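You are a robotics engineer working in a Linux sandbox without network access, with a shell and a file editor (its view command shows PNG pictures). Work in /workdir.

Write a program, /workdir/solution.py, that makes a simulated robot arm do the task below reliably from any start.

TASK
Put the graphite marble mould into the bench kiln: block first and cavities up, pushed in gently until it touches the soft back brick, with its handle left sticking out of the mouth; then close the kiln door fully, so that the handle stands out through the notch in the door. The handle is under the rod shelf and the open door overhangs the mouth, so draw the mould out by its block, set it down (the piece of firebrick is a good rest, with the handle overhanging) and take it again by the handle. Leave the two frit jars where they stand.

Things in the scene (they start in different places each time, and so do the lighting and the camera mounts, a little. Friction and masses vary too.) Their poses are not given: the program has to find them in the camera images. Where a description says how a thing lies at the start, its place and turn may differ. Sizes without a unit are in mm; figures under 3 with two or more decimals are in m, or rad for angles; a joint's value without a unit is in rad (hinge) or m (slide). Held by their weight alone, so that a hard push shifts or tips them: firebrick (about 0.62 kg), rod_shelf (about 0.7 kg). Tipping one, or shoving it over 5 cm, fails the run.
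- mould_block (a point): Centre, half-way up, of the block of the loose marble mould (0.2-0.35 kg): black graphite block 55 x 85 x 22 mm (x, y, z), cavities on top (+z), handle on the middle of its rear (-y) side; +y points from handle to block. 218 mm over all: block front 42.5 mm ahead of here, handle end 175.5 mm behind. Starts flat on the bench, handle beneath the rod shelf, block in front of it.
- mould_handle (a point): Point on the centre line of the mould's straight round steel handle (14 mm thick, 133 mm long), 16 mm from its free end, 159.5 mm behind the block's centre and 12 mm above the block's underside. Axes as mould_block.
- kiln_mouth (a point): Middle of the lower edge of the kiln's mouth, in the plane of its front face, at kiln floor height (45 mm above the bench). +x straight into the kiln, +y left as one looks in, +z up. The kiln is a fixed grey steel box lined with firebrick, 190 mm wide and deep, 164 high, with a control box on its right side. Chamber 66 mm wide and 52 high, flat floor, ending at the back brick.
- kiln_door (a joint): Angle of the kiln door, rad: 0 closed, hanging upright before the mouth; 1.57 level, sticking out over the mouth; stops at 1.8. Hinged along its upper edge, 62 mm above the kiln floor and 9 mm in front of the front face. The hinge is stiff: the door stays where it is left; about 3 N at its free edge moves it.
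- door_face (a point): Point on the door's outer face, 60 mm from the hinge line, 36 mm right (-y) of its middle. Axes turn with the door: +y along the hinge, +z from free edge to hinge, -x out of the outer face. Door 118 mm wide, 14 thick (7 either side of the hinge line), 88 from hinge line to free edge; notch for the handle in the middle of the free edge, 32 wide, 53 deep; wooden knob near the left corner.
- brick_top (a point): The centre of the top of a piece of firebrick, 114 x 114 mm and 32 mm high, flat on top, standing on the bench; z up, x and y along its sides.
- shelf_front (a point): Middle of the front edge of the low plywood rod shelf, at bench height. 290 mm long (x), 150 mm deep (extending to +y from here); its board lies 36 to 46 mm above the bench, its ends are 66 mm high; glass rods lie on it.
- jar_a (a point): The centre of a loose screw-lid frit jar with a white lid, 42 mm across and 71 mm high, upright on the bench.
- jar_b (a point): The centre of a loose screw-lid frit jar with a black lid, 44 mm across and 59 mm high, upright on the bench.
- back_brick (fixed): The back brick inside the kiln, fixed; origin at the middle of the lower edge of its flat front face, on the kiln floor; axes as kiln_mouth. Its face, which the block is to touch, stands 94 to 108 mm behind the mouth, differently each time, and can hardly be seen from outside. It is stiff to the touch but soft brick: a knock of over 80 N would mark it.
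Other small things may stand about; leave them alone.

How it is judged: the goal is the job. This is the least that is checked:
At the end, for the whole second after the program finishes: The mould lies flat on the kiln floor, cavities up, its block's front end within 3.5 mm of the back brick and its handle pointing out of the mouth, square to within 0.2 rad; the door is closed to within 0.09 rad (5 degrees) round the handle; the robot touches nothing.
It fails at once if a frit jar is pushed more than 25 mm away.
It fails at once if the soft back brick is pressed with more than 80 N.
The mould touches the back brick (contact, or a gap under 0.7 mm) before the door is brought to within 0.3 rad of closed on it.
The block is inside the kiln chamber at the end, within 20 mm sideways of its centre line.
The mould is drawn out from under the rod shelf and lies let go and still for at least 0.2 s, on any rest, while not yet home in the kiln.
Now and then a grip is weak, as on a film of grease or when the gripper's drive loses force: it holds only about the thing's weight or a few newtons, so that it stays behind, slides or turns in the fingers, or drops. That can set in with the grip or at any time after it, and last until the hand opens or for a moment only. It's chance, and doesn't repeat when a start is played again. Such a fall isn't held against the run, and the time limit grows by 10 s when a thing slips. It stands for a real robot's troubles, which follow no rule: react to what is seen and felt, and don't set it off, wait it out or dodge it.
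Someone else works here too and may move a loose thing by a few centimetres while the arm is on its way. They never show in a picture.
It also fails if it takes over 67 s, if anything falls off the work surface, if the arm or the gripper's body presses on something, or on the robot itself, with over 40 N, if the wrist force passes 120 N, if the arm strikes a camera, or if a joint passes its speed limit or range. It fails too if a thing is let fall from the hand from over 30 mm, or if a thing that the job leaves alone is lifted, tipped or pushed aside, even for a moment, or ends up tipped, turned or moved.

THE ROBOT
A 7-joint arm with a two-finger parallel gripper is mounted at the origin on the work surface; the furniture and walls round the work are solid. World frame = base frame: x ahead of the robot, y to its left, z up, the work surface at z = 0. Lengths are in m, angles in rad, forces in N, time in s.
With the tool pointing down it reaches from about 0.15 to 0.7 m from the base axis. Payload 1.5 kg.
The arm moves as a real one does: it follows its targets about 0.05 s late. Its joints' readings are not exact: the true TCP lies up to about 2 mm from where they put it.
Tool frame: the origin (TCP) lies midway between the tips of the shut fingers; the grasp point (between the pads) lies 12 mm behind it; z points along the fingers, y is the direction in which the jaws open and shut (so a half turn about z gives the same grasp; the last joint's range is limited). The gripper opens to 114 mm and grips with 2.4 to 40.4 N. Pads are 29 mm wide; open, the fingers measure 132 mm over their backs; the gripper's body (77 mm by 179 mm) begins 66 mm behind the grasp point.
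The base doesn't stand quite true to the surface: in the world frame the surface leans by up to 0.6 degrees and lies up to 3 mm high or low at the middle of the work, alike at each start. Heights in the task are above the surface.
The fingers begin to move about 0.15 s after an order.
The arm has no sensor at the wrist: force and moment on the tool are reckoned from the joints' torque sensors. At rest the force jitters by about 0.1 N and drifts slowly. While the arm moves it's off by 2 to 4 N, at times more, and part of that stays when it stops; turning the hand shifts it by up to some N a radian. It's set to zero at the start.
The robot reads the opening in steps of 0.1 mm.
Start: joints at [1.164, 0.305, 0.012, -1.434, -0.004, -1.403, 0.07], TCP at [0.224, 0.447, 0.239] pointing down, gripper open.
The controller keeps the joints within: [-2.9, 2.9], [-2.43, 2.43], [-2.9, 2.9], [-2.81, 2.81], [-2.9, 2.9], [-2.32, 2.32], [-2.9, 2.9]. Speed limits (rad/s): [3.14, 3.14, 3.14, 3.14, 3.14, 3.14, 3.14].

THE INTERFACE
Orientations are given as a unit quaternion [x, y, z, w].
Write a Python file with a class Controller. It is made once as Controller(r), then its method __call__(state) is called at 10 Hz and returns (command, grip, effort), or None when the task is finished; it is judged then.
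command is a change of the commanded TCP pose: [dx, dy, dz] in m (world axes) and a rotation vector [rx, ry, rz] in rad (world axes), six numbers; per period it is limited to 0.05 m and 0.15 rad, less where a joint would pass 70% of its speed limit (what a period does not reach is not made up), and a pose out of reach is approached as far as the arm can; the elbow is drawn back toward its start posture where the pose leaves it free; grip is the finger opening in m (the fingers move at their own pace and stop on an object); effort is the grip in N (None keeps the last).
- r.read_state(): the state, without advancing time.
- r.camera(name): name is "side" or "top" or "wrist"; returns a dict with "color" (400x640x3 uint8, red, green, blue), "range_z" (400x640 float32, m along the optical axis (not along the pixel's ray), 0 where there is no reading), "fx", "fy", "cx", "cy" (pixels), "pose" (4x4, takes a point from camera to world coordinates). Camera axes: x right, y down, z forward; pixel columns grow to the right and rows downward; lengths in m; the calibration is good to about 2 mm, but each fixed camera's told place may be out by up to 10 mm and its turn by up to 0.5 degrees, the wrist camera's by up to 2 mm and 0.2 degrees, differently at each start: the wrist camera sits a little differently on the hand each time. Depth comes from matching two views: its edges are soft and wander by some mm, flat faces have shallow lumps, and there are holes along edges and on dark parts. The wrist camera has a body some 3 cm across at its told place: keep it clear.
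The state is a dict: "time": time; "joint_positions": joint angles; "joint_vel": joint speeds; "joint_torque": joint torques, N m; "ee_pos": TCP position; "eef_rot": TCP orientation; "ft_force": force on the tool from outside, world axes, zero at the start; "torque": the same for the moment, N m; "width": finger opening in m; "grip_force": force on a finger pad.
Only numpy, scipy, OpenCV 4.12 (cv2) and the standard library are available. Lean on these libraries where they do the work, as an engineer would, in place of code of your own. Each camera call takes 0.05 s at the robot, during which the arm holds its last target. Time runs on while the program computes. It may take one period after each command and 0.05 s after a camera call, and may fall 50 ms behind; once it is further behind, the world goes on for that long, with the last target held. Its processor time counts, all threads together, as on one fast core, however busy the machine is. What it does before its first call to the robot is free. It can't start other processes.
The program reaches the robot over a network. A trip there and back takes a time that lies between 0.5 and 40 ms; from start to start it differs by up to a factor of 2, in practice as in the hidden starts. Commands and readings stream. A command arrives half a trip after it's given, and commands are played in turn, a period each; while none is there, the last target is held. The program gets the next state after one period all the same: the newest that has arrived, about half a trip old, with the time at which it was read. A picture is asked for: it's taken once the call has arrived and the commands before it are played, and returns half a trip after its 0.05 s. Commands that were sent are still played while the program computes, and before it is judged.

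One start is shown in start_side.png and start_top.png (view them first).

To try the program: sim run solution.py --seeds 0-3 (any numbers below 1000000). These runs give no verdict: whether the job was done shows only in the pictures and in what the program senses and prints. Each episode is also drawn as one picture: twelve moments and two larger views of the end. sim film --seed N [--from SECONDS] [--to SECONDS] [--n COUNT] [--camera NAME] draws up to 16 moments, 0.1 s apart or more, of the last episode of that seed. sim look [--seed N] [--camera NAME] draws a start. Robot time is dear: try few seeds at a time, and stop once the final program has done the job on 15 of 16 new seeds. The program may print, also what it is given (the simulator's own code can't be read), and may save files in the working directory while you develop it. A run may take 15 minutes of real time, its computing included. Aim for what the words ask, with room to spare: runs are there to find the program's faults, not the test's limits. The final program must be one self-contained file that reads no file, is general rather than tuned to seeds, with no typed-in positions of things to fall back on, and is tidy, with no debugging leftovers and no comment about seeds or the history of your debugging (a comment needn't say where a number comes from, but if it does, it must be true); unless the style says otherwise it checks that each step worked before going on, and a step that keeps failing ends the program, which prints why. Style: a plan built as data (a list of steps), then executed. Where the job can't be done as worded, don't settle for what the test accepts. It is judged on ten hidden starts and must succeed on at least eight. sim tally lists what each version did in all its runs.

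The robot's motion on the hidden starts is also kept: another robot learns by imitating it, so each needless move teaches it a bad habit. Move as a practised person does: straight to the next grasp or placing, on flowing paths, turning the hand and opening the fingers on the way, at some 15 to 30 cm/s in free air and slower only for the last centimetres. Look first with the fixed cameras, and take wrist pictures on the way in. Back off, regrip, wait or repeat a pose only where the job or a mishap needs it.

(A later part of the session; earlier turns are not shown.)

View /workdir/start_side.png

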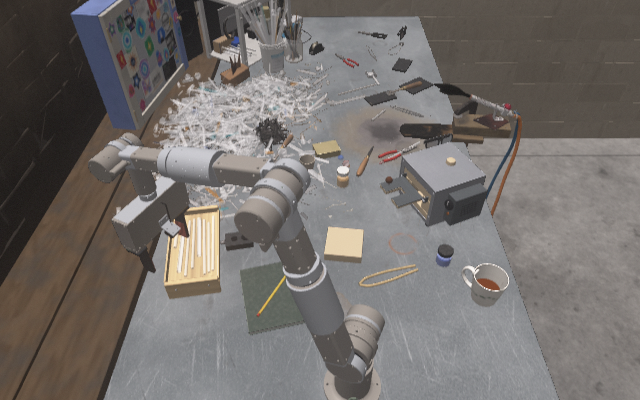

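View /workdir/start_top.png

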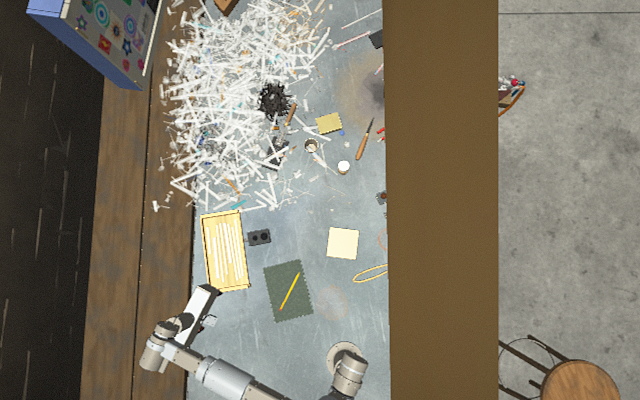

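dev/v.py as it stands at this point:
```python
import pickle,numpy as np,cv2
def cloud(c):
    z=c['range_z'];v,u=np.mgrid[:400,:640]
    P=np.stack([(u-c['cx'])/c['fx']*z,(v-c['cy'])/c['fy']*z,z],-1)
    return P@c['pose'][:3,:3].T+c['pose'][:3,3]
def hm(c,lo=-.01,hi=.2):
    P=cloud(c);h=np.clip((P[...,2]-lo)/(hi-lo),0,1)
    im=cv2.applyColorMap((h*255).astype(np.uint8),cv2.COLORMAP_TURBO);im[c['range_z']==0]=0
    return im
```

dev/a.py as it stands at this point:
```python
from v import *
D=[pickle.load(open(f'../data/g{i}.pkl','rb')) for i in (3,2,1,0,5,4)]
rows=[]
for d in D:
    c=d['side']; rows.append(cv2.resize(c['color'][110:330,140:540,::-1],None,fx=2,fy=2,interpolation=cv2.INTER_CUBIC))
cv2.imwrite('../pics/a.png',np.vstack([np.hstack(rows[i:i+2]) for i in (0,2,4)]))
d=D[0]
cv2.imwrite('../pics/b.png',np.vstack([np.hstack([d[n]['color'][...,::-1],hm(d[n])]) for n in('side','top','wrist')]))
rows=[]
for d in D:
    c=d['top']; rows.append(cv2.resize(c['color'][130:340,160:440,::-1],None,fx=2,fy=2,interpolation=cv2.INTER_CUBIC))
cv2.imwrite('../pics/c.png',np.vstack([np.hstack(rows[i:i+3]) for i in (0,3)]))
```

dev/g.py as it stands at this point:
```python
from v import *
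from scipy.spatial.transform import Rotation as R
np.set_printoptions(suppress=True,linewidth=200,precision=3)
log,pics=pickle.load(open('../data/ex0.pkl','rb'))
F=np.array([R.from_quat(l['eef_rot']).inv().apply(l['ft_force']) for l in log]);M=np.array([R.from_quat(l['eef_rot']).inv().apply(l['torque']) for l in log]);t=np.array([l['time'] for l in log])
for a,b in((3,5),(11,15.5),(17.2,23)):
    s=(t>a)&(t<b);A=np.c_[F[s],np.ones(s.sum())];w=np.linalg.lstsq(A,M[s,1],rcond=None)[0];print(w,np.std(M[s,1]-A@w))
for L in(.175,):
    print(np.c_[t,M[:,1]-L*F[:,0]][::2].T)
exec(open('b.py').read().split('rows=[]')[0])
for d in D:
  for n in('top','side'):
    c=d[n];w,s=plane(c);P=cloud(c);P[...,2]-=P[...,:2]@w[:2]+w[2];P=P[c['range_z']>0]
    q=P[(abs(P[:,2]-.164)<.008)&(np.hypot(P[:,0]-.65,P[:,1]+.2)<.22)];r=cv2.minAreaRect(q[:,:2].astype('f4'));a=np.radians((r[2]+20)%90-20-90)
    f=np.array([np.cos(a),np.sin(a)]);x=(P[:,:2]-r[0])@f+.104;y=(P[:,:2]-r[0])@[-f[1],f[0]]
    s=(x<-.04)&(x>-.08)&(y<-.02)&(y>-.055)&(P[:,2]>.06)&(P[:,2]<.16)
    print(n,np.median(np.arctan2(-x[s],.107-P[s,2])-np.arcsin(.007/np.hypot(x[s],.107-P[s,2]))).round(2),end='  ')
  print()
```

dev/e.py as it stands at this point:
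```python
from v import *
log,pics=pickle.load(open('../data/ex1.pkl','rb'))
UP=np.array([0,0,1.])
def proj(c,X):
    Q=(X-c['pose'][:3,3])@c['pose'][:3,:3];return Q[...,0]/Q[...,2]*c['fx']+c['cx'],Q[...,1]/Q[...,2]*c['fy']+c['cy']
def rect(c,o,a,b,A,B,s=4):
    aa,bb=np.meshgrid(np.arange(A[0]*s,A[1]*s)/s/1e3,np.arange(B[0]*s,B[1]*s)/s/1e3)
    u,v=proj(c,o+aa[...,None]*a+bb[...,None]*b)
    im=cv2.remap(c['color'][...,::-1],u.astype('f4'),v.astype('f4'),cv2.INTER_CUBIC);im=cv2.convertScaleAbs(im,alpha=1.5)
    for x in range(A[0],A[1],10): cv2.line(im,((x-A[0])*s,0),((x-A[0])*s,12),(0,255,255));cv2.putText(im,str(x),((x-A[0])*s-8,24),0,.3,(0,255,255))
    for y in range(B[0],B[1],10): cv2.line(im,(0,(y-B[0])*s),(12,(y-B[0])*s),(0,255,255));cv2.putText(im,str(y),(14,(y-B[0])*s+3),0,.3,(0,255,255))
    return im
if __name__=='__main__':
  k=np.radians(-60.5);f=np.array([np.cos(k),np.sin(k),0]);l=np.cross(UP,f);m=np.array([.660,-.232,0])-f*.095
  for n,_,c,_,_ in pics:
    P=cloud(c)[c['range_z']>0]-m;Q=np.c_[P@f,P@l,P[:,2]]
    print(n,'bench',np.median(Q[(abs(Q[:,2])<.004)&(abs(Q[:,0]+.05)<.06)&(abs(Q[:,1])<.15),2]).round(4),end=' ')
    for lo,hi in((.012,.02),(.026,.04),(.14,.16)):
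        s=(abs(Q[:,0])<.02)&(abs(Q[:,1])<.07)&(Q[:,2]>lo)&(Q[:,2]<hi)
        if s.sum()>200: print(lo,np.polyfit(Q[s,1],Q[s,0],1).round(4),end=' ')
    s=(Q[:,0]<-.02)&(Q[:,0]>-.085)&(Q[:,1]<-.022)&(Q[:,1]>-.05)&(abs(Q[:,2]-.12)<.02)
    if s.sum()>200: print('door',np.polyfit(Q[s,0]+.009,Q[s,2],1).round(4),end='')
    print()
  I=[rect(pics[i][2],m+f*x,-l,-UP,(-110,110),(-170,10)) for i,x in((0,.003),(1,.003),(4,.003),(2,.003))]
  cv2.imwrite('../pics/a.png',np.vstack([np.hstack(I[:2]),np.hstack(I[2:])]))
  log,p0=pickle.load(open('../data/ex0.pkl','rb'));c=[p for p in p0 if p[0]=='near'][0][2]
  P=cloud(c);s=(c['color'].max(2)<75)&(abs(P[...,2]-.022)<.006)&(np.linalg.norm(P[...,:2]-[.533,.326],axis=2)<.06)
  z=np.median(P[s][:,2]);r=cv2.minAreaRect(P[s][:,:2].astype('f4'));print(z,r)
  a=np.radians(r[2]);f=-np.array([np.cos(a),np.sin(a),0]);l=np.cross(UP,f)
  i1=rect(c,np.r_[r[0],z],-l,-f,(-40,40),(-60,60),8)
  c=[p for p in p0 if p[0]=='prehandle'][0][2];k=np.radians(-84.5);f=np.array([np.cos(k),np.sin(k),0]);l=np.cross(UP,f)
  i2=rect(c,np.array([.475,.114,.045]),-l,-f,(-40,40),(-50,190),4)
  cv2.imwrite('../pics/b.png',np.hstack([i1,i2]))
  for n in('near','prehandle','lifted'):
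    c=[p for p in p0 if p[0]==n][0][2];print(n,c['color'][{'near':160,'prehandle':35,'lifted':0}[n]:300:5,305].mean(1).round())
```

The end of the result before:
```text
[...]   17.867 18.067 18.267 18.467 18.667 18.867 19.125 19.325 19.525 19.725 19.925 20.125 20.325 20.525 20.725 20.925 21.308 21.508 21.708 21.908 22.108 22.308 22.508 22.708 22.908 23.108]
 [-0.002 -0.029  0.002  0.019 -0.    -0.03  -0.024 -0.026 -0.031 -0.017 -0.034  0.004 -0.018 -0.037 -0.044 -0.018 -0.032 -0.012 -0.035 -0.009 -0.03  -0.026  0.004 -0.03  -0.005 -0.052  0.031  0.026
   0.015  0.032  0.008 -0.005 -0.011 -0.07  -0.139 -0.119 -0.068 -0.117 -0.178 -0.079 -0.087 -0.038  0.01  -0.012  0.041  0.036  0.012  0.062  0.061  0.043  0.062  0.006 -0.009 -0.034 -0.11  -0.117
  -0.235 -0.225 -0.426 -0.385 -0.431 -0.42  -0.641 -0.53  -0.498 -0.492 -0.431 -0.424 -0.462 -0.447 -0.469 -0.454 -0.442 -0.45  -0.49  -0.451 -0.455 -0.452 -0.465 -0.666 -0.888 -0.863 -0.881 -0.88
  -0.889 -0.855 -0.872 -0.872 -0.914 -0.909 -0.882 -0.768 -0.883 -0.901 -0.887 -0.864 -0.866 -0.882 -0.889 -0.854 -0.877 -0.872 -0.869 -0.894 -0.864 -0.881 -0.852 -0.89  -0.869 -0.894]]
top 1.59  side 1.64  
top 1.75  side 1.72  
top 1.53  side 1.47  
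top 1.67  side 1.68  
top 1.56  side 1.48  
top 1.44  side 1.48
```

```bash
cd /workdir; cat > solution.py <<'E'
"""Put the graphite marble mould into the bench kiln and close the door on it.

The job is the list PLAN at the end of the file. Each step checks its own result and raises
Mishap if it went wrong; the mould is then put down and looked for, and the plan is taken up
again at the step that suits where it lies.

Every frame here has x forward, y left and z up:
  mould  under the middle of the block, x from handle to block
  kiln   on the bench below the middle of the mouth, x into the kiln
  shelf  on the bench at the middle of the front edge, x out from under it
  brick  at the centre of its top
  hand   at the grasp point, x toward the wrist camera, z from the fingers to the wrist
A "pose" is the vector (x, y, z, yaw, nose-up pitch, roll), a "frame" the same as a 4x4 matrix.
"""
from collections import Counter, deque, namedtuple
from itertools import product

import cv2
import numpy as np
from scipy.spatial.transform import Rotation

cv2.setNumThreads(1)

# The things (m).
BLOCK_LENGTH, BLOCK_WIDTH, BLOCK_HEIGHT = 0.085, 0.055, 0.022
BLOCK_FRONT = BLOCK_LENGTH / 2
CAVITIES = ((0.0205, 0.0147), (-0.0155, 0.0105))  # x and radius, the large one first
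HANDLE_END, HANDLE_HEIGHT, HANDLE_RADIUS = -0.1755, 0.012, 0.007
BRICK_SIDE, BRICK_HEIGHT = 0.114, 0.032
SHELF_LENGTH, SHELF_DEPTH = 0.290, 0.150
KILN_SIDE, KILN_HEIGHT, KILN_FLOOR = 0.190, 0.164, 0.045
BACK_NEAREST, BACK_FARTHEST = 0.094, 0.108
HINGE = np.array([-0.009, 0.0, 0.107])
DOOR_LENGTH, DOOR_HALF_THICKNESS = 0.088, 0.007

# The robot (m, s, N).
PERIOD = 0.1
FIRST_TARGET = np.array([0.224, 0.447, 0.239])  # the TCP as commanded at the start
REACH = 0.8
TIP, PAD_HALF_WIDTH = 0.012, 0.0145
MOMENT_ARM = 0.168  # from the TCP back to the point that moments are given about
TOOL_IN_HAND = np.diag([1.0, -1.0, -1.0])
FIRM, LIGHT = 40.0, 12.0

# The motion (m, s, rad, N).
FAST, BRISK, SLOW, CREEP = 0.28, 0.16, 0.07, 0.022
ACCELERATION = 0.6
PATH_METRIC = np.array([1, 1, 1, 0.2, 0.2, 0.2])  # a radian counts as 0.2 m of path
HANDLE_TILT, MOST_TILT = 0.61, 0.85
DRAW_PITCH = 0.18
BUMP, TOUCH = 18.0, 8.0
ATTEMPTS = 4


class Mishap(Exception):
    """A step did not work."""


def check(condition, complaint):
    if not condition:
        raise Mishap(complaint)


# ---------------------------------------------------------------------------- geometry

def frames(poses):
    poses = np.asarray(poses, float).reshape(-1, 6)
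    out = np.tile(np.eye(4), (len(poses), 1, 1))
    out[:, :3, :3] = Rotation.from_euler("ZYX", poses[:, 3:] * [1, -1, 1]).as_matrix()
    out[:, :3, 3] = poses[:, :3]
    return out


def frame(x=0.0, y=0.0, z=0.0, yaw=0.0, pitch=0.0, roll=0.0):
    return frames([x, y, z, yaw, pitch, roll])[0]


def pose_of(f):
    return np.r_[f[:3, 3], Rotation.from_matrix(f[:3, :3]).as_euler("ZYX") * [1, -1, 1]]


def to_world(f, points):
    return np.asarray(points) @ f[:3, :3].T + f[:3, 3]


def to_local(f, points):
    return (np.asarray(points) - f[:3, 3]) @ f[:3, :3]


def unit(v):
    return v / np.linalg.norm(v, axis=-1, keepdims=True)


def grid(*axes):
    return np.array(list(product(*(np.atleast_1d(a) for a in axes))), float)


def spread(half, step):
    return np.arange(-round(half / step), round(half / step) + 1) * step


def in_box(points, low, high):
    return ((points > low) & (points < high)).all(axis=1)


def backed(pose, distance):
    """The hand's pose drawn back along its fingers."""
    return pose + np.r_[frame(*pose)[:3, 2] * distance, 0, 0, 0]


def pad_drop(tilt):
    """How far the lowest corner of a pad hangs below the grasp point."""
    return TIP * np.cos(tilt) + PAD_HALF_WIDTH * abs(np.sin(tilt))


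def door_point(angle, along, out):
    """A point in the kiln's frame, `along` the door from its hinge and `out` of its mid-plane."""
    s, c = np.sin(angle), np.cos(angle)
    return HINGE + along * np.array([-s, 0, -c]) + out * np.array([-c, 0, s])


# ---------------------------------------------------------------------------- pictures

class View:
    """One colour and depth picture."""

    def __init__(self, shot):
        self.camera, self.depth = shot["pose"], shot["range_z"]
        self.focal = np.array([shot["fx"], shot["fy"]])
        self.centre = np.array([shot["cx"], shot["cy"]])
        self.red = np.ascontiguousarray(shot["color"][..., 0])  # best contrast on brick and steel
        self.shade = np.log(cv2.GaussianBlur(self.red.astype(np.float32), (0, 0), 0.7) + 8)

    def project(self, points):
        local = to_local(self.camera, points)
        z = np.maximum(local[..., 2], 1e-3)
        return local[..., :2] / z[..., None] * self.focal + self.centre, z

    def lift(self, pixels, z):
        z = np.asarray(z)[..., None]
        return to_world(self.camera, np.concatenate([(pixels - self.centre) / self.focal * z, z], -1))

    def cloud(self, step=2):
        """World points and their brightness."""
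        rows, columns = (step * i for i in np.nonzero(self.depth[::step, ::step]))
        return self.lift(np.c_[columns, rows], self.depth[rows, columns]), self.red[rows, columns]

    def beyond(self, points):
        """How far behind each point the seen surface lies; NaN where nothing is read."""
        pixels, z = self.project(points)
        u, v = np.rint(pixels[..., 0]).astype(int), np.rint(pixels[..., 1]).astype(int)
        height, width = self.depth.shape
        seen = self.depth[v.clip(0, height - 1), u.clip(0, width - 1)]
        valid = (u > 1) & (u < width - 2) & (v > 1) & (v < height - 2) & (seen > 0)
        return np.where(valid, seen - z, np.nan)

    def bench_near(self, place):
        points = self.cloud(6)[0]
        near = (np.linalg.norm(points[:, :2] - place[:2], axis=1) < 0.2) & (abs(points[:, 2]) < 0.008)
        check(near.sum() > 50, "the bench is not in view")
        return np.median(points[near, 2])


# A model is points on a thing's surface with their normals, and points on its visible edges
# with their tangents and the direction in which the picture gets brighter.
Model = namedtuple("Model", "surface normals edges tangents brighter freedom")


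def make_model(surfaces, edges, freedom):
    def columns(parts):
        return [np.vstack(c) for c in zip(*(np.broadcast_arrays(*part) for part in parts))]
    return Model(*columns(surfaces), *columns(edges), np.array(freedom))


def mould_model():
    surfaces = [(grid(spread(0.035, 0.01), spread(0.022, 0.011), BLOCK_HEIGHT), [0, 0, 1])]
    for turn in (-0.55, 0, 0.55):
        normal = np.array([0, np.sin(turn), np.cos(turn)])
        axis = grid(HANDLE_END + np.arange(0.004, 0.073, 0.004), 0, HANDLE_HEIGHT)
        surfaces.append((axis + HANDLE_RADIUS * normal, normal))
    turns = np.linspace(0, 2 * np.pi, 32, endpoint=False)
    outward = np.c_[np.cos(turns), np.sin(turns), 0 * turns]
    edges = [([x, 0, BLOCK_HEIGHT] + radius * outward, np.cross([0, 0, 1], outward), outward)
             for x, radius in CAVITIES]
    return make_model(surfaces, edges, [0.01, 0.01, 0.01, 0.05, 0.1, 0.1])


def brick_model():
    inner, run = np.linspace(-0.053, 0.053, 9), spread(0.048, 0.008)[:, None]
    sides = [(np.array(n), np.cross([0, 0, 1], n)) for n in ([1, 0, 0], [0, 1, 0], [-1, 0, 0], [0, -1, 0])]
    edges = [(n * BRICK_SIDE / 2 + run * t, t, -n) for n, t in sides]
    return make_model([(grid(inner, inner, 0), [0, 0, 1])], edges, [0.01, 0.01, 0.005, 1e-5, 1e-5, 0.1])


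def kiln_model():
    """The lower part of the front: a steel frame round a recessed brick lining."""
    surfaces = [(grid(0, spread(0.075, 0.015), [0.017, 0.023]), [-1, 0, 0]),
                (grid(0, [-0.093, -0.089, -0.085, 0.085, 0.089, 0.093], np.arange(0.018, 0.055, 0.006)), [-1, 0, 0]),
                (grid(0.005, spread(0.07, 0.014), [0.033, 0.040]), [-1, 0, 0])]
    edges = []
    for side in (-1, 1):
        edges.append((grid(0, side * 0.0965, np.arange(0.017, 0.052, 0.002)), [0, 0, 1], [0, side, 0]))
        edges.append((grid(0, side * 0.079, np.arange(0.031, 0.045, 0.002)), [0, 0, 1], [0, -side, 0]))
    return make_model(surfaces, edges, [0.01, 0.01, 1e-5, 1e-5, 1e-5, 0.05])


MOULD, BRICK, KILN = mould_model(), brick_model(), kiln_model()


def agreement(view, model, candidates, slack=0.004):
    """For each frame, how many of the model's points are seen, and how many are seen through."""
    points = model.surface @ candidates[:, :3, :3].transpose(0, 2, 1) + candidates[:, None, :3, 3]
    beyond = view.beyond(points)
    return (abs(beyond) < slack).sum(axis=1), (beyond >= slack).sum(axis=1)


def surface_offsets(view, model, f, reach):
    """Points, directions and distances by which the model's surface misses the depth picture."""
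    world = to_world(f, model.surface)
    beyond = view.beyond(world)
    sight = model.surface - to_local(f, view.camera[:3, 3])
    offsets = beyond / view.project(world)[1] * (sight * model.normals).sum(axis=1)
    use = abs(beyond) < 2 * reach + 0.002
    return model.surface[use], model.normals[use], offsets[use]


def edge_offsets(view, model, f, reach):
    """Points, directions and distances by which the model's edges miss the colour picture."""
    across = unit(np.cross(model.tangents, model.edges - to_local(f, view.camera[:3, 3])))
    across *= np.sign((across * model.brighter).sum(axis=1))[:, None]
    steps = spread(reach + 0.001, 0.00025)
    pixels = view.project(to_world(f, model.edges[:, None] + steps[:, None] * across[:, None]))[0]
    profile = cv2.remap(view.shade, pixels.astype(np.float32), None, cv2.INTER_LINEAR,
                        borderMode=cv2.BORDER_REPLICATE)
    rise = profile[:, 8:] - profile[:, :-8]
    in_view = ((pixels > 0) & (pixels < np.array(view.depth.shape[::-1]) - 1)).all(axis=(1, 2))
    hidden = view.beyond(to_world(f, model.edges)) < -0.01
    use = in_view & ~hidden & (rise.max(axis=1) > 0.12)
    return model.edges[use], across[use], steps[4:-4][rise.argmax(axis=1)][use]


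def fit(view, model, candidates, least=20):
    """The candidate frame that suits the picture best, refined; None if it isn't borne out."""
    seen, missed = agreement(view, model, candidates)
    f = candidates[np.argmax(seen - 2 * missed)]
    for reach in (0.005, 0.004, 0.003, 0.002, 0.002):
        normal, moment = np.diag(model.freedom ** -2.0), np.zeros(6)
        for measure, noise in ((surface_offsets, 0.0015), (edge_offsets, 0.0005)):
            points, directions, offsets = measure(view, model, f, reach)
            jacobian = np.c_[directions, np.cross(points, directions)]
            weighted = jacobian.T / noise ** 2 / (1 + (2 * offsets / reach) ** 2)
            normal += weighted @ jacobian
            moment += weighted @ offsets
        x, y, z, roll, dip, yaw = np.linalg.solve(normal, moment)
        f = f @ frame(x, y, z, yaw, -dip, roll)
    seen, missed = agreement(view, model, f[None])
    return f if seen[0] >= least and missed[0] <= 0.3 * seen[0] else None


def cavity_discs(view):
    """Centres and radii of the dark round patches in a picture."""
    smooth = cv2.GaussianBlur(view.red, (3, 3), 0)
    for level in (10, 16, 24, 35, 50):
        outlines = cv2.findContours((smooth < level).astype(np.uint8), cv2.RETR_LIST, cv2.CHAIN_APPROX_NONE)[0]
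        for outline in (o for o in outlines if 30 < len(o) < 300):
            (u, v), axes, _ = cv2.fitEllipse(outline)
            if not 0.93 < cv2.contourArea(outline) / (np.pi / 4 * axes[0] * axes[1] + 1e-6) < 1.07:
                continue
            left, top, width, height = cv2.boundingRect(outline)
            patch = view.depth[top:top + height, left:left + width]
            if patch.any():
                z = np.median(patch[patch > 0])
                yield view.lift(np.array([u, v]), z), (max(axes) + 1) / 2 * z / view.focal[0]


def find_mould(view, guesses):
    """The mould's frame: from its pair of cavities if both show, else from the guessed frames."""
    discs = list(cavity_discs(view))
    large, small = ([c for c, r in discs if abs(r / radius - 1) < 0.18] for _, radius in CAVITIES)
    pairs = []
    for a, b in product(large, small):
        d = a - b
        if abs(np.linalg.norm(d) - (CAVITIES[0][0] - CAVITIES[1][0])) < 0.005:
            heading = frame(*a, np.arctan2(d[1], d[0]), np.arcsin(unit(d)[2]))
            pairs.append(heading @ frame(-CAVITIES[0][0], 0, -BLOCK_HEIGHT))
    found = fit(view, MOULD, np.array(pairs)) if pairs else None
    return fit(view, MOULD, guesses) if found is None else found


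def find_brick(view, guess):
    """The firebrick's frame within a few centimetres of a guess, or None."""
    x, y, _, yaw, _, _ = pose_of(guess)
    top = view.bench_near(guess[:3, 3]) + BRICK_HEIGHT
    shifts = spread(0.056, 0.008)
    return fit(view, BRICK, frames(grid(x + shifts, y + shifts, top, yaw + spread(0.6, 0.15), 0, 0)), least=30)


def find_kiln(view, guess):
    """The kiln's frame from a close view of its front, or None."""
    x, y, _, yaw, _, _ = pose_of(guess)
    base = frame(x, y, view.bench_near(guess[:3, 3]), yaw)
    shifts = grid(spread(0.028, 0.004), spread(0.027, 0.003), 0, spread(0.06, 0.03), 0, 0)
    return fit(view, KILN, base @ frames(shifts))


def door_angle(points, kiln):
    """The door's angle, from the points that lie on its two leaves."""
    local = to_local(kiln, points) - HINGE
    radius = np.hypot(local[:, 0], local[:, 2])
    leaves = (abs(abs(local[:, 1]) - 0.037) < 0.014) & (abs(radius - 0.058) < 0.02) & (local[:, 0] < -0.001)
    check(leaves.sum() > 20, "the kiln door is not in view")
    angles = np.arctan2(-local[leaves, 0], -local[leaves, 2]) - np.arcsin(DOOR_HALF_THICKNESS / radius[leaves])
    return np.median(angles)


def levelled_cloud(view):
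    """A fixed camera's points within reach, with z as the height above the bench."""
    points, brightness = view.cloud(1)
    keep = (points[:, 0] > 0) & (np.hypot(points[:, 0], points[:, 1]) < REACH + 0.1) & (abs(points[:, 2]) < 0.2)
    points, brightness = points[keep], brightness[keep]
    basis = np.c_[points[:, :2], np.ones(len(points))]
    sample, heights = basis[::11], points[::11, 2]
    plane = np.array([0, 0, np.median(heights[abs(heights) < 0.035])])
    for slack in (0.012, 0.008, 0.005, 0.004):
        flat = abs(heights - sample @ plane) < slack
        plane = np.linalg.lstsq(sample[flat], heights[flat], rcond=None)[0]
    points[:, 2] -= basis @ plane
    return points, brightness


def find_rectangle(points, hits, size, yaws, name):
    """Frame of the rectangle on the bench that the points marked as hits fill, and no more."""
    cell, rim = 0.005, 0.015
    check(hits.any(), f"the {name} is not in view")
    half = int((np.hypot(*size) / 2 + rim) / cell)
    corner = points[hits, :2].min(axis=0) - (half + 1) * cell
    shape = ((points[hits, :2].max(axis=0) - corner) / cell).astype(int) + half + 2
    bins = dict(bins=shape, range=np.c_[corner, corner + shape * cell])
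    votes = np.histogram2d(*points[:, :2].T, weights=np.where(hits, 1.0, -1.0), **bins)[0]
    votes = np.sign(votes).astype(np.float32)
    offsets = np.stack(np.meshgrid(*[spread(half * cell, cell)] * 2, indexing="ij"), -1)
    best_score, best = 0.3 * size[0] * size[1] / cell ** 2, None
    for yaw in yaws:
        outside = (abs(offsets @ frame(yaw=yaw)[:2, :2]) - np.array(size) / 2).max(axis=-1)
        template = (np.clip(-outside / cell, -1, 1) * (outside < rim)).astype(np.float32)
        _, score, _, (j, i) = cv2.minMaxLoc(cv2.matchTemplate(np.maximum(votes, -0.5), template, cv2.TM_CCORR))
        if score > best_score:
            best_score, best = score, frame(*(corner + (np.array([i, j]) + half + 0.5) * cell), 0, yaw)
    check(best is not None, f"the {name} is not in view")
    return best


def find_layout(top, side):
    """Rough frames of shelf, mould, firebrick and kiln, and the door's angle."""
    points, brightness = levelled_cloud(top)
    height = points[:, 2]
    quarter, half = np.arange(0, np.pi / 2, 0.06), np.arange(0, np.pi, 0.08)
    bench_brightness = np.median(brightness[abs(height) < 0.004])
    brick = find_rectangle(points, (abs(height - BRICK_HEIGHT) < 0.007) & (brightness > bench_brightness),
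                           (BRICK_SIDE, BRICK_SIDE), quarter[::2], "firebrick")
    shelf = find_rectangle(points, abs(height - 0.055) < 0.017, (SHELF_DEPTH, SHELF_LENGTH), half, "rod shelf")

    graphite = (abs(height - BLOCK_HEIGHT) < 0.01) & (brightness < 0.7 * bench_brightness)
    beside = in_box(abs(to_local(shelf, points)), [SHELF_DEPTH / 2, -1, -1], [SHELF_DEPTH / 2 + 0.16, 0.16, 1])
    mould = find_rectangle(points[beside], graphite[beside], (BLOCK_LENGTH, BLOCK_WIDTH),
                           pose_of(shelf)[3] + spread(0.5, 0.07), "mould")
    if to_local(shelf, mould[:3, 3])[0] < 0:
        shelf, mould = shelf @ frame(yaw=np.pi), mould @ frame(yaw=np.pi)

    points = np.vstack([points, levelled_cloud(side)[0]])
    lid = abs(points[:, 2] - KILN_HEIGHT) < 0.008
    body = find_rectangle(points[lid | (points[:, 2] < 0.14)], lid[lid | (points[:, 2] < 0.14)],
                          (KILN_SIDE, KILN_SIDE), quarter, "kiln")
    fronts = [body @ frame(yaw=turn * np.pi / 2) @ frame(-KILN_SIDE / 2) for turn in range(4)]
    raised = points[abs(points[:, 2] - HINGE[2]) < 0.035]
    kiln = max(fronts, key=lambda f: in_box(to_local(f, raised), [-0.1, -0.06, 0], [-0.06, 0.06, 1]).sum())
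    return shelf @ frame(SHELF_DEPTH / 2), mould, brick @ frame(z=BRICK_HEIGHT), kiln, door_angle(raised, kiln)


# ---------------------------------------------------------------------------- motion

Waypoint = namedtuple("Waypoint", "pose speed blend", defaults=(0.04,))


def sample_path(start, speed, waypoints):
    """Poses a period apart on a rounded path that ends at rest, with the speed at each and the
    number of them that leads up to each waypoint."""
    corners = np.array([start] + [w.pose for w in waypoints])
    legs = np.diff(corners, axis=0)
    lengths = np.maximum(np.linalg.norm(legs * PATH_METRIC, axis=1), 1e-6)
    u = np.linspace(0, 1, 21)[1:, None]
    points, limits, marks = [start], [max(speed, waypoints[0].speed)], []
    for i, waypoint in enumerate(waypoints):
        last = i + 1 == len(waypoints)
        blend = 0 if last else min(waypoint.blend, lengths[i] / 2.1, lengths[i + 1] / 2.1)
        entry = corners[i + 1] - legs[i] * blend / lengths[i]
        points.extend(points[-1] + u * (entry - points[-1]))
        limits.extend([waypoint.speed] * len(u))
        if not last:
            leave = corners[i + 1] + legs[i + 1] * blend / lengths[i + 1]
            points.extend((1 - u) ** 2 * entry + 2 * u * (1 - u) * corners[i + 1] + u ** 2 * leave)
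            limits.extend(np.linspace(waypoint.speed, waypoints[i + 1].speed, len(u)))
        marks.append(len(points) - 1 - (0 if last else len(u) // 2))
    points = np.array(points)
    steps = np.diff(points, axis=0) * PATH_METRIC
    ds = np.maximum(np.linalg.norm(steps, axis=1), 1e-9)
    turn = np.linalg.norm(np.diff(steps / ds[:, None], axis=0), axis=1)
    curvature = np.r_[0, 2 * turn / (ds[1:] + ds[:-1]), 0]
    square = np.minimum(np.square(limits), ACCELERATION / (curvature + 1e-6))
    square[0], square[-1] = speed ** 2, 0
    ramp = 2 * ACCELERATION * np.r_[0, np.cumsum(ds)]
    square = np.minimum.accumulate(square - ramp) + ramp
    square = np.minimum.accumulate((square + ramp)[::-1])[::-1] - ramp
    speeds = np.sqrt(np.maximum(square, 1e-8))
    times = np.r_[0, np.cumsum(2 * ds / (speeds[1:] + speeds[:-1]))]
    ticks = np.linspace(0, times[-1], int(np.ceil(times[-1] / PERIOD)) + 1)[1:]
    poses = np.column_stack([np.interp(ticks, times, column) for column in points.T])
    counts = np.rint(times[marks] / times[-1] * len(ticks)).astype(int)
    return poses, np.interp(ticks, times, speeds), counts


class Arm:
    """Keeps the commanded hand pose, and moves it. Whatever takes time is a generator of commands."""

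    def __init__(self, state):
        self.forces = deque(maxlen=5)
        self.moments = deque(maxlen=2)
        self.sense(state)
        self.target = np.r_[FIRST_TARGET + [0, 0, TIP], pose_of(self.hand)[3], 0, 0]
        self.speed, self.opening, self.effort = 0.0, state["width"], FIRM

    def sense(self, state):
        turn = Rotation.from_quat(state["eef_rot"]).as_matrix() @ TOOL_IN_HAND
        self.hand = np.eye(4)
        self.hand[:3, :3], self.hand[:3, 3] = turn, state["ee_pos"] + TIP * turn[:, 2]
        self.width, self.squeeze = state["width"], state["grip_force"]
        self.force = np.array(state["ft_force"])
        self.forces.append(self.force)
        self.moments.append((state["torque"] + np.cross(MOMENT_ARM * turn[:, 2], self.force)) @ turn[:, 1])

    def usual_force(self):
        return np.median(self.forces, axis=0)

    def nose_weight(self):
        """The moment about the jaws' axis with which a load pulls the hand's nose down."""
        return np.mean(self.moments)

    def within_turn(self, pose):
        """The same pose with its yaw in the range that the last joint can serve."""
        bearing = np.arctan2(pose[1], pose[0])
        return np.r_[pose[:3], bearing + (pose[3] - bearing + np.pi) % (2 * np.pi) - np.pi, pose[4:]]

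    def command(self, pose):
        old, new = frame(*self.target), frame(*pose)
        self.target = pose
        shift = to_world(new, [0, 0, -TIP]) - to_world(old, [0, 0, -TIP])
        turn = Rotation.from_matrix(new[:3, :3] @ old[:3, :3].T).as_rotvec()
        return np.r_[shift, turn], self.opening, self.effort

    def move(self, waypoints, until=-1, limit=BUMP, watch=None):
        """Follow the waypoints, handing over at waypoint `until` without slowing for it.
        Stops early and returns True if the force changes by `limit` or `watch()` holds."""
        waypoints = [w._replace(pose=self.within_turn(w.pose)) for w in waypoints]
        poses, speeds, counts = sample_path(self.target, self.speed, waypoints)
        usual = self.usual_force()
        for pose, self.speed in zip(poses[:counts[until]], speeds):
            yield self.command(pose)
            if np.linalg.norm(self.force - usual) > limit or (watch and watch()):
                self.speed = 0.0
                yield self.command(self.within_turn(pose_of(self.hand)))
                return True
        return False

    def travel(self, waypoints, until=-1, limit=BUMP):
        check(not (yield from self.move(waypoints, until, limit)), "the hand ran into something")

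    def wait(self, done, longest):
        self.speed = 0.0
        for _ in range(round(longest / PERIOD)):
            if done():
                break
            yield self.command(self.target)

    def close(self):
        self.opening, self.effort = 0.0, FIRM
        yield from self.wait(lambda: self.squeeze > 0.8 * FIRM, 0.6 + self.width / 0.1)

    def open(self, opening):
        clear = min(self.width + 0.008, opening - 0.002)
        self.opening, self.effort = opening, FIRM
        yield from self.wait(lambda: self.width > clear, 1.0)
        check(self.width > clear, "the fingers did not open")


# ---------------------------------------------------------------------------- the job

class Job:
    """What is known of the scene, and the steps of the plan."""

    def __init__(self, robot, arm):
        self.robot, self.arm = robot, arm
        self.shelf = self.mould = self.brick = self.kiln = self.door = None
        self.hand_in_camera = None
        self.bench = 0.0
        self.held = None  # the mould in the hand's frame, while it is held
        self.held_width = self.unloaded = self.loaded = 0.0

    # Looking

    def look(self):
        return View(self.robot.camera("wrist"))

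    def see_mould(self, view):
        """Find the mould where it lies: near where it was, or in the kiln with only its handle showing."""
        guesses = self.mould @ frames(grid(spread(0.02, 0.004), spread(0.012, 0.004), 0, 0, 0, 0))
        if self.depth_in_kiln() > -0.03:
            lying = []
            for depth, y, yaw in grid(np.arange(0.006, 0.114, 0.003), spread(0.004, 0.004), spread(0.06, 0.03)):
                tipped = np.arcsin((KILN_FLOOR + 0.005) / (BLOCK_FRONT - HANDLE_END - depth))
                lying += [frame(0, y, KILN_FLOOR, yaw, pitch) @ frame(depth - BLOCK_FRONT) for pitch in (0, tipped)]
            guesses = np.concatenate([guesses, self.kiln @ np.array(lying)])
        found = find_mould(view, guesses)
        check(found is not None, "the mould is not in view")
        self.mould = found

    def see_held_mould(self, view):
        """Find the mould in the hand, where it may have turned or slid."""
        hand = view.camera @ self.hand_in_camera
        shifts = grid(spread(0.02, 0.004), 0, 0, 0, np.arange(-0.4, 0.2, 0.015), 0)
        found = find_mould(view, hand @ frames(shifts) @ self.held)
        check(found is not None, "the mould is not in the hand")
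        self.mould, self.held = found, np.linalg.inv(hand) @ found

    def see_brick(self, view):
        found = find_brick(view, self.brick)
        self.brick = self.brick if found is None else found
        return found is not None

    def see_door(self, view):
        points = view.cloud()[0]
        fingers = in_box(to_local(view.camera @ self.hand_in_camera, points), [-0.04, -0.1, -0.016], [0.022, 0.1, 1])
        self.door = door_angle(points[~fingers], self.kiln)

    # Where the mould is

    def front_in_kiln_frame(self):
        mould = self.mould if self.held is None else self.arm.hand @ self.held
        return to_local(self.kiln, to_world(mould, [BLOCK_FRONT, 0, 0]))

    def depth_in_kiln(self):
        return self.front_in_kiln_frame()[0]

    def is_in_kiln(self):
        x, y, z = self.front_in_kiln_frame()
        return x > 0.004 and abs(y) < 0.015 and z > KILN_FLOOR - 0.006

    def is_over_brick(self, point, margin=0.0):
        return abs(to_local(self.brick, point)[:2]).max() < BRICK_SIDE / 2 + margin

    def is_on_brick(self):
        return (self.is_over_brick(self.mould[:3, 3], -0.015) and self.mould[2, 2] > np.cos(0.08)
                and abs(self.mould[2, 3] - self.brick[2, 3]) < 0.006)

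    def under_shelf(self):
        """The length of handle that may still be under the shelf."""
        x, y, _ = to_local(self.shelf, to_world(self.mould, [HANDLE_END, 0, 0]))
        length = 0.012 - x if abs(y) < SHELF_LENGTH / 2 + 0.02 else 0
        return min(length, -HANDLE_END - BLOCK_FRONT)

    # Holding

    def grip_on_block(self):
        """From above, near the balance point; on the handle instead if the door is in the way."""
        for x in (-0.015, -0.028):
            pose = pose_of(self.mould @ frame(x, 0, 0.016))
            if to_local(self.kiln, pose[:3])[0] < -0.16:
                return pose
        for x in np.arange(-0.07, -0.13, -0.005):
            pose = np.r_[to_world(self.mould, [x, 0, HANDLE_HEIGHT]), pose_of(self.mould)[3], 0.2, 0]
            if to_local(self.kiln, pose[:3])[0] < -0.15:
                break
        return self.off_bench(pose)

    def grip_on_handle(self):
        """Leaning back, as far up the handle as leaves the fingers clear of the door at the end."""
        x, _, z = door_point(self.door, DOOR_LENGTH, -DOOR_HALF_THICKNESS)
        finger_front = PAD_HALF_WIDTH / np.cos(HANDLE_TILT) - (z - KILN_FLOOR - HANDLE_HEIGHT) * np.tan(HANDLE_TILT)
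        from_end = x - 0.004 - finger_front - (BACK_FARTHEST - BLOCK_FRONT + HANDLE_END)
        point = to_world(self.mould, [HANDLE_END + np.clip(from_end, 0.016, 0.021), 0, HANDLE_HEIGHT])
        return self.off_bench(np.r_[point, pose_of(self.mould)[3], HANDLE_TILT, 0])

    def off_bench(self, pose):
        """The pose, raised if need be so that the pads clear the bench or the firebrick."""
        ground = self.brick[2, 3] if self.is_over_brick(pose[:3], 0.015) else self.bench
        return np.r_[pose[:2], max(pose[2], ground + pad_drop(pose[4]) + 0.002), pose[3:]]

    def grasp(self, grip):
        """The last centimetres down to a grip, and the closing of the fingers."""
        arm = self.arm
        yield from arm.travel([Waypoint(backed(grip, 0.02), BRISK), Waypoint(grip, SLOW)], limit=12.0)
        yield from arm.close()
        self.held, self.held_width = np.linalg.inv(arm.hand) @ self.mould, arm.width
        self.unloaded = arm.nose_weight()
        check(arm.width > 0.005, "the fingers closed on nothing")
        check(arm.squeeze > 0.6 * FIRM, "the grip has no force")

    def hand_for(self, mould):
        return pose_of(mould @ np.linalg.inv(self.held))

    def hand_at_kiln(self, depth, height):
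        """The hand's pose that has the block's front `depth` inside the kiln, `height` off its floor."""
        pose = self.hand_for(self.kiln @ frame(depth - BLOCK_FRONT, 0, KILN_FLOOR + height))
        return np.r_[pose[:4], np.clip(pose[4], HANDLE_TILT, MOST_TILT), 0]

    def is_lost(self):
        return self.arm.width < 0.6 * self.held_width

    def is_sagging(self):
        """The block no longer hangs from the hand, so it has come down on something."""
        return self.is_lost() or self.arm.nose_weight() - self.unloaded < 0.45 * self.loaded

    def carry(self, waypoints, until=-1, watch=None):
        stopped = yield from self.arm.move(waypoints, until, watch=watch or self.is_lost)
        self.mould = self.arm.hand @ self.held
        check(not stopped, "the mould slipped or struck something")

    def release(self, opening=None):
        self.mould, self.held = self.arm.hand @ self.held, None
        yield from self.arm.open(opening or self.held_width + 0.022)

    # The steps

    def survey(self):
        top, side = (View(self.robot.camera(name)) for name in ("top", "side"))
        self.hand_in_camera = np.linalg.inv(self.look().camera) @ self.arm.hand
        self.shelf, self.mould, self.brick, self.kiln, self.door = find_layout(top, side)
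        yield from ()

    def take_block(self):
        arm = self.arm
        arm.opening = 0.085
        for height, speed in ((0.11, FAST), (0.055, BRISK)):
            grip = self.grip_on_block()
            yield from arm.travel([Waypoint(backed(grip, height), speed), Waypoint(grip, 0.1)], until=0)
            view = self.look()
            self.see_mould(view)
        self.bench = view.bench_near(self.mould[:3, 3])
        check(self.mould[2, 2] > 0.85, "the mould does not lie cavities up")
        yield from self.grasp(self.grip_on_block())

    def draw_out(self):
        """Out along the handle, nose rising to clear the firebrick while the handle's end stays low."""
        for _ in range(ATTEMPTS):
            under = self.under_shelf()
            if under <= 0:
                return
            end = frame(*to_world(self.mould, [HANDLE_END, 0, 0])[:2], self.bench, pose_of(self.mould)[3])
            stations = [(under - 0.055, 0.002), (under + 0.012, 0.013), (under + 0.05, 0.022)]
            path = [Waypoint(self.hand_for(end @ frame(x, 0, z, 0, DRAW_PITCH) @ frame(-HANDLE_END)), BRISK)
                    for x, z in stations if x > 0]
            yield from self.carry(path, until=-2)
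            view = self.look()
            self.see_held_mould(view)
            self.see_brick(view)
        check(self.under_shelf() <= 0, "the handle stays under the shelf")

    def rest_on_brick(self):
        def resting(back, height, pitch=0.0):
            place = self.brick[:3, 3] + [0, 0, height]
            place[:2] -= back * unit(self.brick[:2, 3] - self.mould[:2, 3])
            return self.hand_for(frame(*place, pose_of(self.kiln)[3], pitch))

        path = []
        if self.mould[2, 3] < self.brick[2, 3]:
            x, y, _, yaw, _, _ = pose_of(self.mould)
            path.append(Waypoint(self.hand_for(frame(x, y, self.brick[2, 3] + 0.018, yaw)), BRISK, 0.015))
        distance = np.linalg.norm(self.brick[:2, 3] - self.mould[:2, 3])
        path.append(Waypoint(resting(min(0.035, distance / 2), 0.02, 0.05), FAST))
        yield from self.carry(path + [Waypoint(resting(0, 0.01), 0.1)], until=-2)
        view = self.look()
        self.see_held_mould(view)
        check(self.see_brick(view), "the firebrick is not in view")
        yield from self.carry([Waypoint(resting(0, 0.012), 0.1)] + [Waypoint(resting(0, 0.003), SLOW)], until=0)
        yield from self.arm.move([Waypoint(resting(0, -0.0005), 0.04)], limit=TOUCH)
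        yield from self.release()

    def take_handle(self):
        arm = self.arm
        grip = self.grip_on_handle()
        path = [Waypoint(backed(grip, 0.04), FAST), Waypoint(grip, 0.1)]
        if np.linalg.norm(arm.target[:3] - grip[:3]) > 0.06 and arm.target[2] < grip[2] + 0.02:
            path.insert(0, Waypoint(arm.target + [0, 0, 0.035, 0, 0, 0], BRISK, 0.02))
        yield from arm.travel(path, until=-2)
        view = self.look()
        self.see_mould(view)
        if not self.is_in_kiln():
            self.see_brick(view)
            check(self.is_on_brick(), "the mould does not lie flat on the firebrick")
        arm.opening = 0.04
        yield from self.grasp(self.grip_on_handle())

    def carry_to_mouth(self):
        if self.is_in_kiln():
            return
        arm = self.arm
        lifted = arm.target + [0, 0, 0.022, 0, 0.07, 0]
        yield from self.carry([Waypoint(lifted, SLOW, 0.01), Waypoint(self.hand_at_kiln(-0.08, 0.02), 0.1)], until=0)
        self.see_held_mould(self.look())
        self.loaded = arm.nose_weight() - self.unloaded
        check(self.front_in_kiln_frame()[2] > BRICK_HEIGHT + 0.004 and self.loaded > 0.1,
              "the mould turned in the fingers")
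        path = [Waypoint(self.hand_at_kiln(-0.08, 0.012), 0.2), Waypoint(self.hand_at_kiln(-0.048, 0.012), 0.1),
                Waypoint(self.hand_at_kiln(-0.02, 0.012), SLOW)]
        yield from self.carry(path, until=1, watch=self.is_sagging)
        view = self.look()
        self.see_held_mould(view)
        kiln = find_kiln(view, self.kiln)
        check(kiln is not None, "the kiln's front is not in view")
        self.kiln = kiln
        check(pose_of(np.linalg.inv(self.held))[4] < MOST_TILT, "the mould turned in the fingers")

    def slide_in(self):
        if self.is_in_kiln():
            return
        path = [Waypoint(self.hand_at_kiln(-0.02, 0.012), SLOW), Waypoint(self.hand_at_kiln(0.012, 0.012), 0.05),
                Waypoint(self.hand_at_kiln(0.035, 0.011), SLOW), Waypoint(self.hand_at_kiln(0.08, 0), SLOW)]
        if (yield from self.arm.move(path, until=2, limit=TOUCH, watch=self.is_sagging)):
            self.see_held_mould(self.look())
        check(self.is_in_kiln(), "the block did not pass the mouth")

    def push_home(self):
        """Set the block down on the floor, then slide it on in a light grip until the back brick is felt."""
        arm = self.arm
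        inward, usual = self.kiln[:3, 0], arm.usual_force()

        def resisted():
            return (usual - arm.force) @ inward > TOUCH

        landing = max(BACK_NEAREST - 0.014, self.depth_in_kiln() + 0.001)
        path = [Waypoint(self.hand_at_kiln(landing, 0), SLOW, 0.008),
                Waypoint(self.hand_at_kiln(BACK_FARTHEST + 0.008, 0), CREEP)]
        if not (yield from arm.move(path, until=0, watch=resisted)):
            arm.effort = LIGHT
            if not (yield from arm.move(path[1:], watch=resisted)):
                yield from arm.wait(resisted, 0.3)
        felt, depth = resisted() or max((usual - f) @ inward for f in arm.forces) > TOUCH, self.depth_in_kiln()
        check(felt, "the back brick was not felt")
        check(depth > BACK_NEAREST - 0.006, "the mould stuck short of the back brick")
        yield from self.release()

    def withdraw(self):
        arm = self.arm
        outside = self.hand_on_kiln([-0.13, 0, 0.088])
        yield from arm.travel([Waypoint(outside, BRISK, 0.015), Waypoint(outside + [0, 0, 0.04, 0, 0, 0], BRISK)],
                              until=0)
        view = self.look()
        self.see_mould(view)
        self.see_door(view)
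        check(self.is_in_kiln() and self.depth_in_kiln() > BACK_NEAREST - 0.008 and self.mould[2, 2] > np.cos(0.08),
              "the mould did not stay home")

    def hand_on_kiln(self, point):
        return pose_of(self.kiln @ frame(*point, 0, HANDLE_TILT))

    def hand_on_door(self, angle, gap=0.0):
        """The shut fingertips against the right leaf of the door at this angle."""
        corner = PAD_HALF_WIDTH * abs(np.cos(angle + HANDLE_TILT))
        tip = door_point(angle, 0.066, DOOR_HALF_THICKNESS + corner + gap) + [0, -0.037, 0]
        return backed(self.hand_on_kiln(tip), TIP)

    def close_door(self):
        arm = self.arm
        arm.opening = 0.0
        above = self.hand_on_door(self.door, 0.016)
        path = [Waypoint(above, BRISK, 0.015)]
        if self.door > 0.8:
            path.insert(0, Waypoint(self.hand_on_kiln([-0.13, -0.025, to_local(self.kiln, above[:3])[2]]), BRISK, 0.02))
        path += [Waypoint(self.hand_on_door(a), 0.09) for a in np.arange(self.door, 0.2, -0.15)]
        path += [Waypoint(self.hand_on_door(0.1), SLOW), Waypoint(self.hand_on_door(0, -0.004), CREEP)]
        yield from arm.move(path, limit=14.0)
        yield from arm.travel([Waypoint(backed(arm.target, 0.03) - np.r_[0.035 * self.kiln[:3, 0], 0, 0, 0], BRISK)],
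                              limit=np.inf)
        self.see_door(self.look())
        check(self.door < 0.06, f"the door stays open by {self.door:.2f} rad")

    # After a mishap

    def put_down(self):
        """Lower a mould that is still in the fingers onto what lies beneath its block, and let go."""
        arm = self.arm
        if not self.is_lost():
            try:
                self.see_held_mould(self.look())
            except Mishap:
                self.mould = arm.hand @ self.held
            ground = self.brick[2, 3] if self.is_over_brick(self.mould[:3, 3], 0.02) else self.bench
            ground = self.kiln[2, 3] + KILN_FLOOR if self.is_in_kiln() else ground
            along, _, height = np.linalg.inv(self.held)[:3, 3]
            tilt = min(arm.target[4], HANDLE_TILT) if along < -BLOCK_FRONT else 0
            place = arm.target[:2] - (0 if self.is_in_kiln() else 0.005) * self.mould[:2, 0]
            low = self.off_bench(np.r_[place, ground + height, arm.target[3], tilt, 0])
            yield from arm.move([Waypoint(low, SLOW)], limit=TOUCH)
        yield from self.release(max(self.held_width + 0.022, 0.05))

    def recover(self):
        """Let go of the mould, find it again, and return the step that suits where it lies."""
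        arm = self.arm
        if self.held is not None:
            yield from self.put_down()
        for rise in (0.045, 0.09):
            if self.is_in_kiln():
                lookout = backed(arm.target, rise)
            else:
                lookout = backed(arm.target, 2 * rise)
            yield from arm.move([Waypoint(lookout, BRISK)], limit=np.inf)
            view = self.look()
            try:
                self.see_mould(view)
            except Mishap:
                continue
            self.see_brick(view)
            return Job.take_handle if self.is_in_kiln() or self.is_on_brick() else Job.take_block
        raise Mishap("the mould cannot be found again")


# Each step's name, its action, and whether a mishap in it calls for finding the mould again.
Step = namedtuple("Step", "name action recovers")
PLAN = [
    Step("survey the bench", Job.survey, False),
    Step("take the mould by its block", Job.take_block, True),
    Step("draw it out from under the shelf", Job.draw_out, True),
    Step("rest it on the firebrick", Job.rest_on_brick, True),
    Step("take it by its handle", Job.take_handle, True),
    Step("carry it to the kiln's mouth", Job.carry_to_mouth, True),
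    Step("slide it in", Job.slide_in, True),
    Step("push it home", Job.push_home, True),
    Step("withdraw the hand", Job.withdraw, True),
    Step("close the door", Job.close_door, False),
]


def execute(plan, job):
    failures, index = Counter(), 0
    while index < len(plan):
        step = plan[index]
        try:
            yield from step.action(job)
            index += 1
        except Mishap as mishap:
            failures[step.name] += 1
            print(f"Could not {step.name}: {mishap}.")
            check(failures[step.name] < ATTEMPTS, f"could not {step.name} in {ATTEMPTS} tries")
            if step.recovers:
                index = [s.action for s in plan].index((yield from job.recover()))


class Controller:
    def __init__(self, r):
        self.robot, self.arm, self.commands = r, None, None

    def __call__(self, state):
        if self.arm is None:
            self.arm = Arm(state)
            self.commands = execute(PLAN, Job(self.robot, self.arm))
        else:
            self.arm.sense(state)
        try:
            return next(self.commands, None)
        except Mishap as mishap:
            print(f"Stopped: {mishap}.")
            return None
E
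cd dev; cat > t1.py <<'E'
import sys,time;sys.path.insert(0,'..')
from v import *
import solution as S
np.set_printoptions(suppress=True,linewidth=200,precision=3)
for i in (3,2,1,0,5,4):
    d=pickle.load(open(f'../data/g{i}.pkl','rb'));t=time.process_time()
    r=S.find_layout(S.View(d['top']),S.View(d['side']));print([S.pose_of(x)[[0,1,3]] for x in r[:4]],round(r[4],2),round(time.process_time()-t,3))
log,pics=pickle.load(open('../data/ex0.pkl','rb'))
m=S.frame(.533,.326,0,-1.75)
for n,c,p,s0,s1 in pics:
    if c!='wrist':continue
    t=time.process_time();v=S.View(p);a=S.Arm(s1)
    g=(a.hand@S.frame(pitch=-.61)@S.frames(S.grid(S.spread(.02,.004),0,0,0,np.arange(-.4,.2,.015),0))@S.frame(.155,0,-.012))
    f=S.find_mould(v,g);t1=time.process_time()
    b=S.find_brick(v,S.frame(.475,.114,.032,0)) if n not in('at','held','near') else None;t2=time.process_time()
    print(n,len(list(S.cavity_discs(v))),None if f is None else (S.pose_of(f)*[1e3,1e3,1e3,57.3,57.3,57.3],S.agreement(v,S.MOULD,f[None])),round(t1-t,3),None if b is None else S.pose_of(b)[:4]*[1e3,1e3,1e3,57.3],round(t2-t1,3))
    if n.startswith('pre2'):
        k=S.find_kiln(v,S.frame(.649,-.071,0,-1.475));print('   kiln',S.pose_of(k)*[1e3,1e3,1e3,57.3,57.3,57.3],S.agreement(v,S.KILN,k[None]),time.process_time()-t2)
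log,pics=pickle.load(open('../data/ex1.pkl','rb'))
for n,c,p,s0,s1 in pics:
    v=S.View(p);k=S.find_kiln(v,S.frame(.613,-.149,0,-1.056))
    if k is not None: print(n,S.pose_of(k)*[1e3,1e3,1e3,57.3,57.3,57.3],S.agreement(v,S.KILN,k[None]));K=k
    if n in('home','up'): print(S.door_angle(v.cloud()[0],K))
E
OMP_NUM_THREADS=1 python3 t1.py
```

```text
[array([ 0.52 ,  0.392, -1.702]), array([ 0.535,  0.326, -1.842]), array([0.475, 0.116, 1.56 ]), array([ 0.646, -0.075, -1.451])] 1.63 0.179
[array([ 0.458,  0.401, -1.302]), array([ 0.453,  0.339, -1.372]), array([0.437, 0.012, 1.32 ]), array([ 0.627, -0.177, -1.031])] 1.64 0.175
[array([ 0.503,  0.379, -1.702]), array([ 0.49 ,  0.319, -1.772]), array([0.489, 0.111, 1.32 ]), array([ 0.637, -0.086, -1.451])] 1.5 0.157
[array([ 0.491,  0.373, -1.542]), array([ 0.502,  0.319, -1.402]), array([ 0.423, -0.005,  1.44 ]), array([ 0.593, -0.204, -1.271])] 1.68 0.2
[array([ 0.507,  0.415, -1.382]), array([ 0.512,  0.361, -1.382]), array([0.488, 0.079, 0.   ]), array([ 0.678, -0.124, -1.451])] 1.53 0.209
[array([ 0.527,  0.378, -1.782]), array([ 0.522,  0.322, -1.712]), array([0.423, 0.054, 1.32 ]), array([ 0.63 , -0.111, -1.331])] 1.48 0.2
moving 4 (array([ 523.504,  324.684,    1.016, -102.334,   -0.415,   -0.993]), (array([40]), array([2]))) 0.016 None 0.032
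above 6 (array([ 524.203,  325.162,    1.485, -102.414,   -0.334,    0.37 ]), (array([41]), array([0]))) 0.014 None 0.031
near 4 (array([ 524.23 ,  325.125,    1.721, -102.337,   -0.275,    0.48 ]), (array([43]), array([0]))) 0.013 None 0.0
at 5 (array([ 524.04 ,  325.098,    1.983, -102.33 ,   -0.353,   -0.067]), (array([36]), array([0]))) 0.012 None 0.0
held 5 (array([534.502, 325.19 ,   3.14 , -98.41 ,  -0.532,   0.218]), (array([37]), array([0]))) 0.012 None 0.0
drawn 8 (array([508.814, 174.422,  47.708, -98.653,  10.755,  -0.006]), (array([36]), array([0]))) 0.013 [465.217 112.951  31.41   -3.05 ] 0.031
overbrick 5 (array([474.913, 110.594,  50.006, -82.64 ,  -0.062,  -0.052]), (array([36]), array([0]))) 0.012 None 0.03
r20 4 (array([476.303, 113.183,  33.43 , -82.685,  -0.325,   0.411]), (array([40]), array([1]))) 0.012 [464.245 113.1    32.312  -3.125] 0.03
r40 6 (array([476.735, 112.908,  33.308, -82.598,  -0.199,   1.028]), (array([40]), array([4]))) 0.013 [464.826 112.297  31.363  -3.157] 0.031
prehandle 5 (array([476.711, 112.462,  33.525, -82.714,   0.325,   0.624]), (array([91]), array([4]))) 0.012 [465.28  111.993  32.034  -3.089] 0.029
athandle 3 (array([476.553, 112.583,  33.74 , -82.737,   0.424,   0.345]), (array([85]), array([2]))) 0.015 [465.385 111.626  31.558  -2.96 ] 0.03
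heldhandle 3 (array([476.287, 112.421,  33.702, -84.48 ,   0.427,   0.106]), (array([86]), array([2]))) 0.015 [465.367 111.694  31.596  -3.055] 0.03
lifted 6 (array([476.717, 114.718,  45.845, -84.304,  -4.051,   0.81 ]), (array([90]), array([5]))) 0.011 [465.282 111.767  31.694  -3.106] 0.03
pre1 5 (array([637.625,  58.783,  47.408, -84.53 ,  -3.859,   0.706]), (array([91]), array([2]))) 0.012 [465.358 112.652  32.236  -3.136] 0.029
pre2 6 (array([643.893,  -1.564,  46.364, -84.376,  -3.957,   0.565]), (array([82]), array([4]))) 0.013 [465.431 113.627  32.892  -3.098] 0.03
   kiln [643.546 -75.746   2.126 -82.676   0.      0.   ] (array([32]), array([0])) 0.031016115999999982
pre2b 6 (array([643.936,  -1.233,  46.206, -84.445,  -3.967,   0.371]), (array([88]), array([3]))) 0.014 [465.429 113.678  32.901  -3.192] 0.027
   kiln [643.765 -75.789   2.157 -83.044   0.      0.   ] (array([30]), array([0])) 0.019987675999999954
k70 [ 624.365 -160.007    2.073  -61.389    0.       0.   ] (array([85]), array([0]))
k41 [ 623.765 -160.007    1.689  -61.273    0.       0.   ] (array([83]), array([0]))
k41b [ 623.706 -159.818    1.644  -61.246    0.       0.   ] (array([70]), array([0]))
1.7287246773776404
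up [ 623.376 -158.894    1.409  -61.4      0.       0.   ] (array([26]), array([1]))
1.7303360313770586
over [ 623.264 -158.496    1.269  -61.171    0.      -0.   ] (array([24]), array([0]))
```

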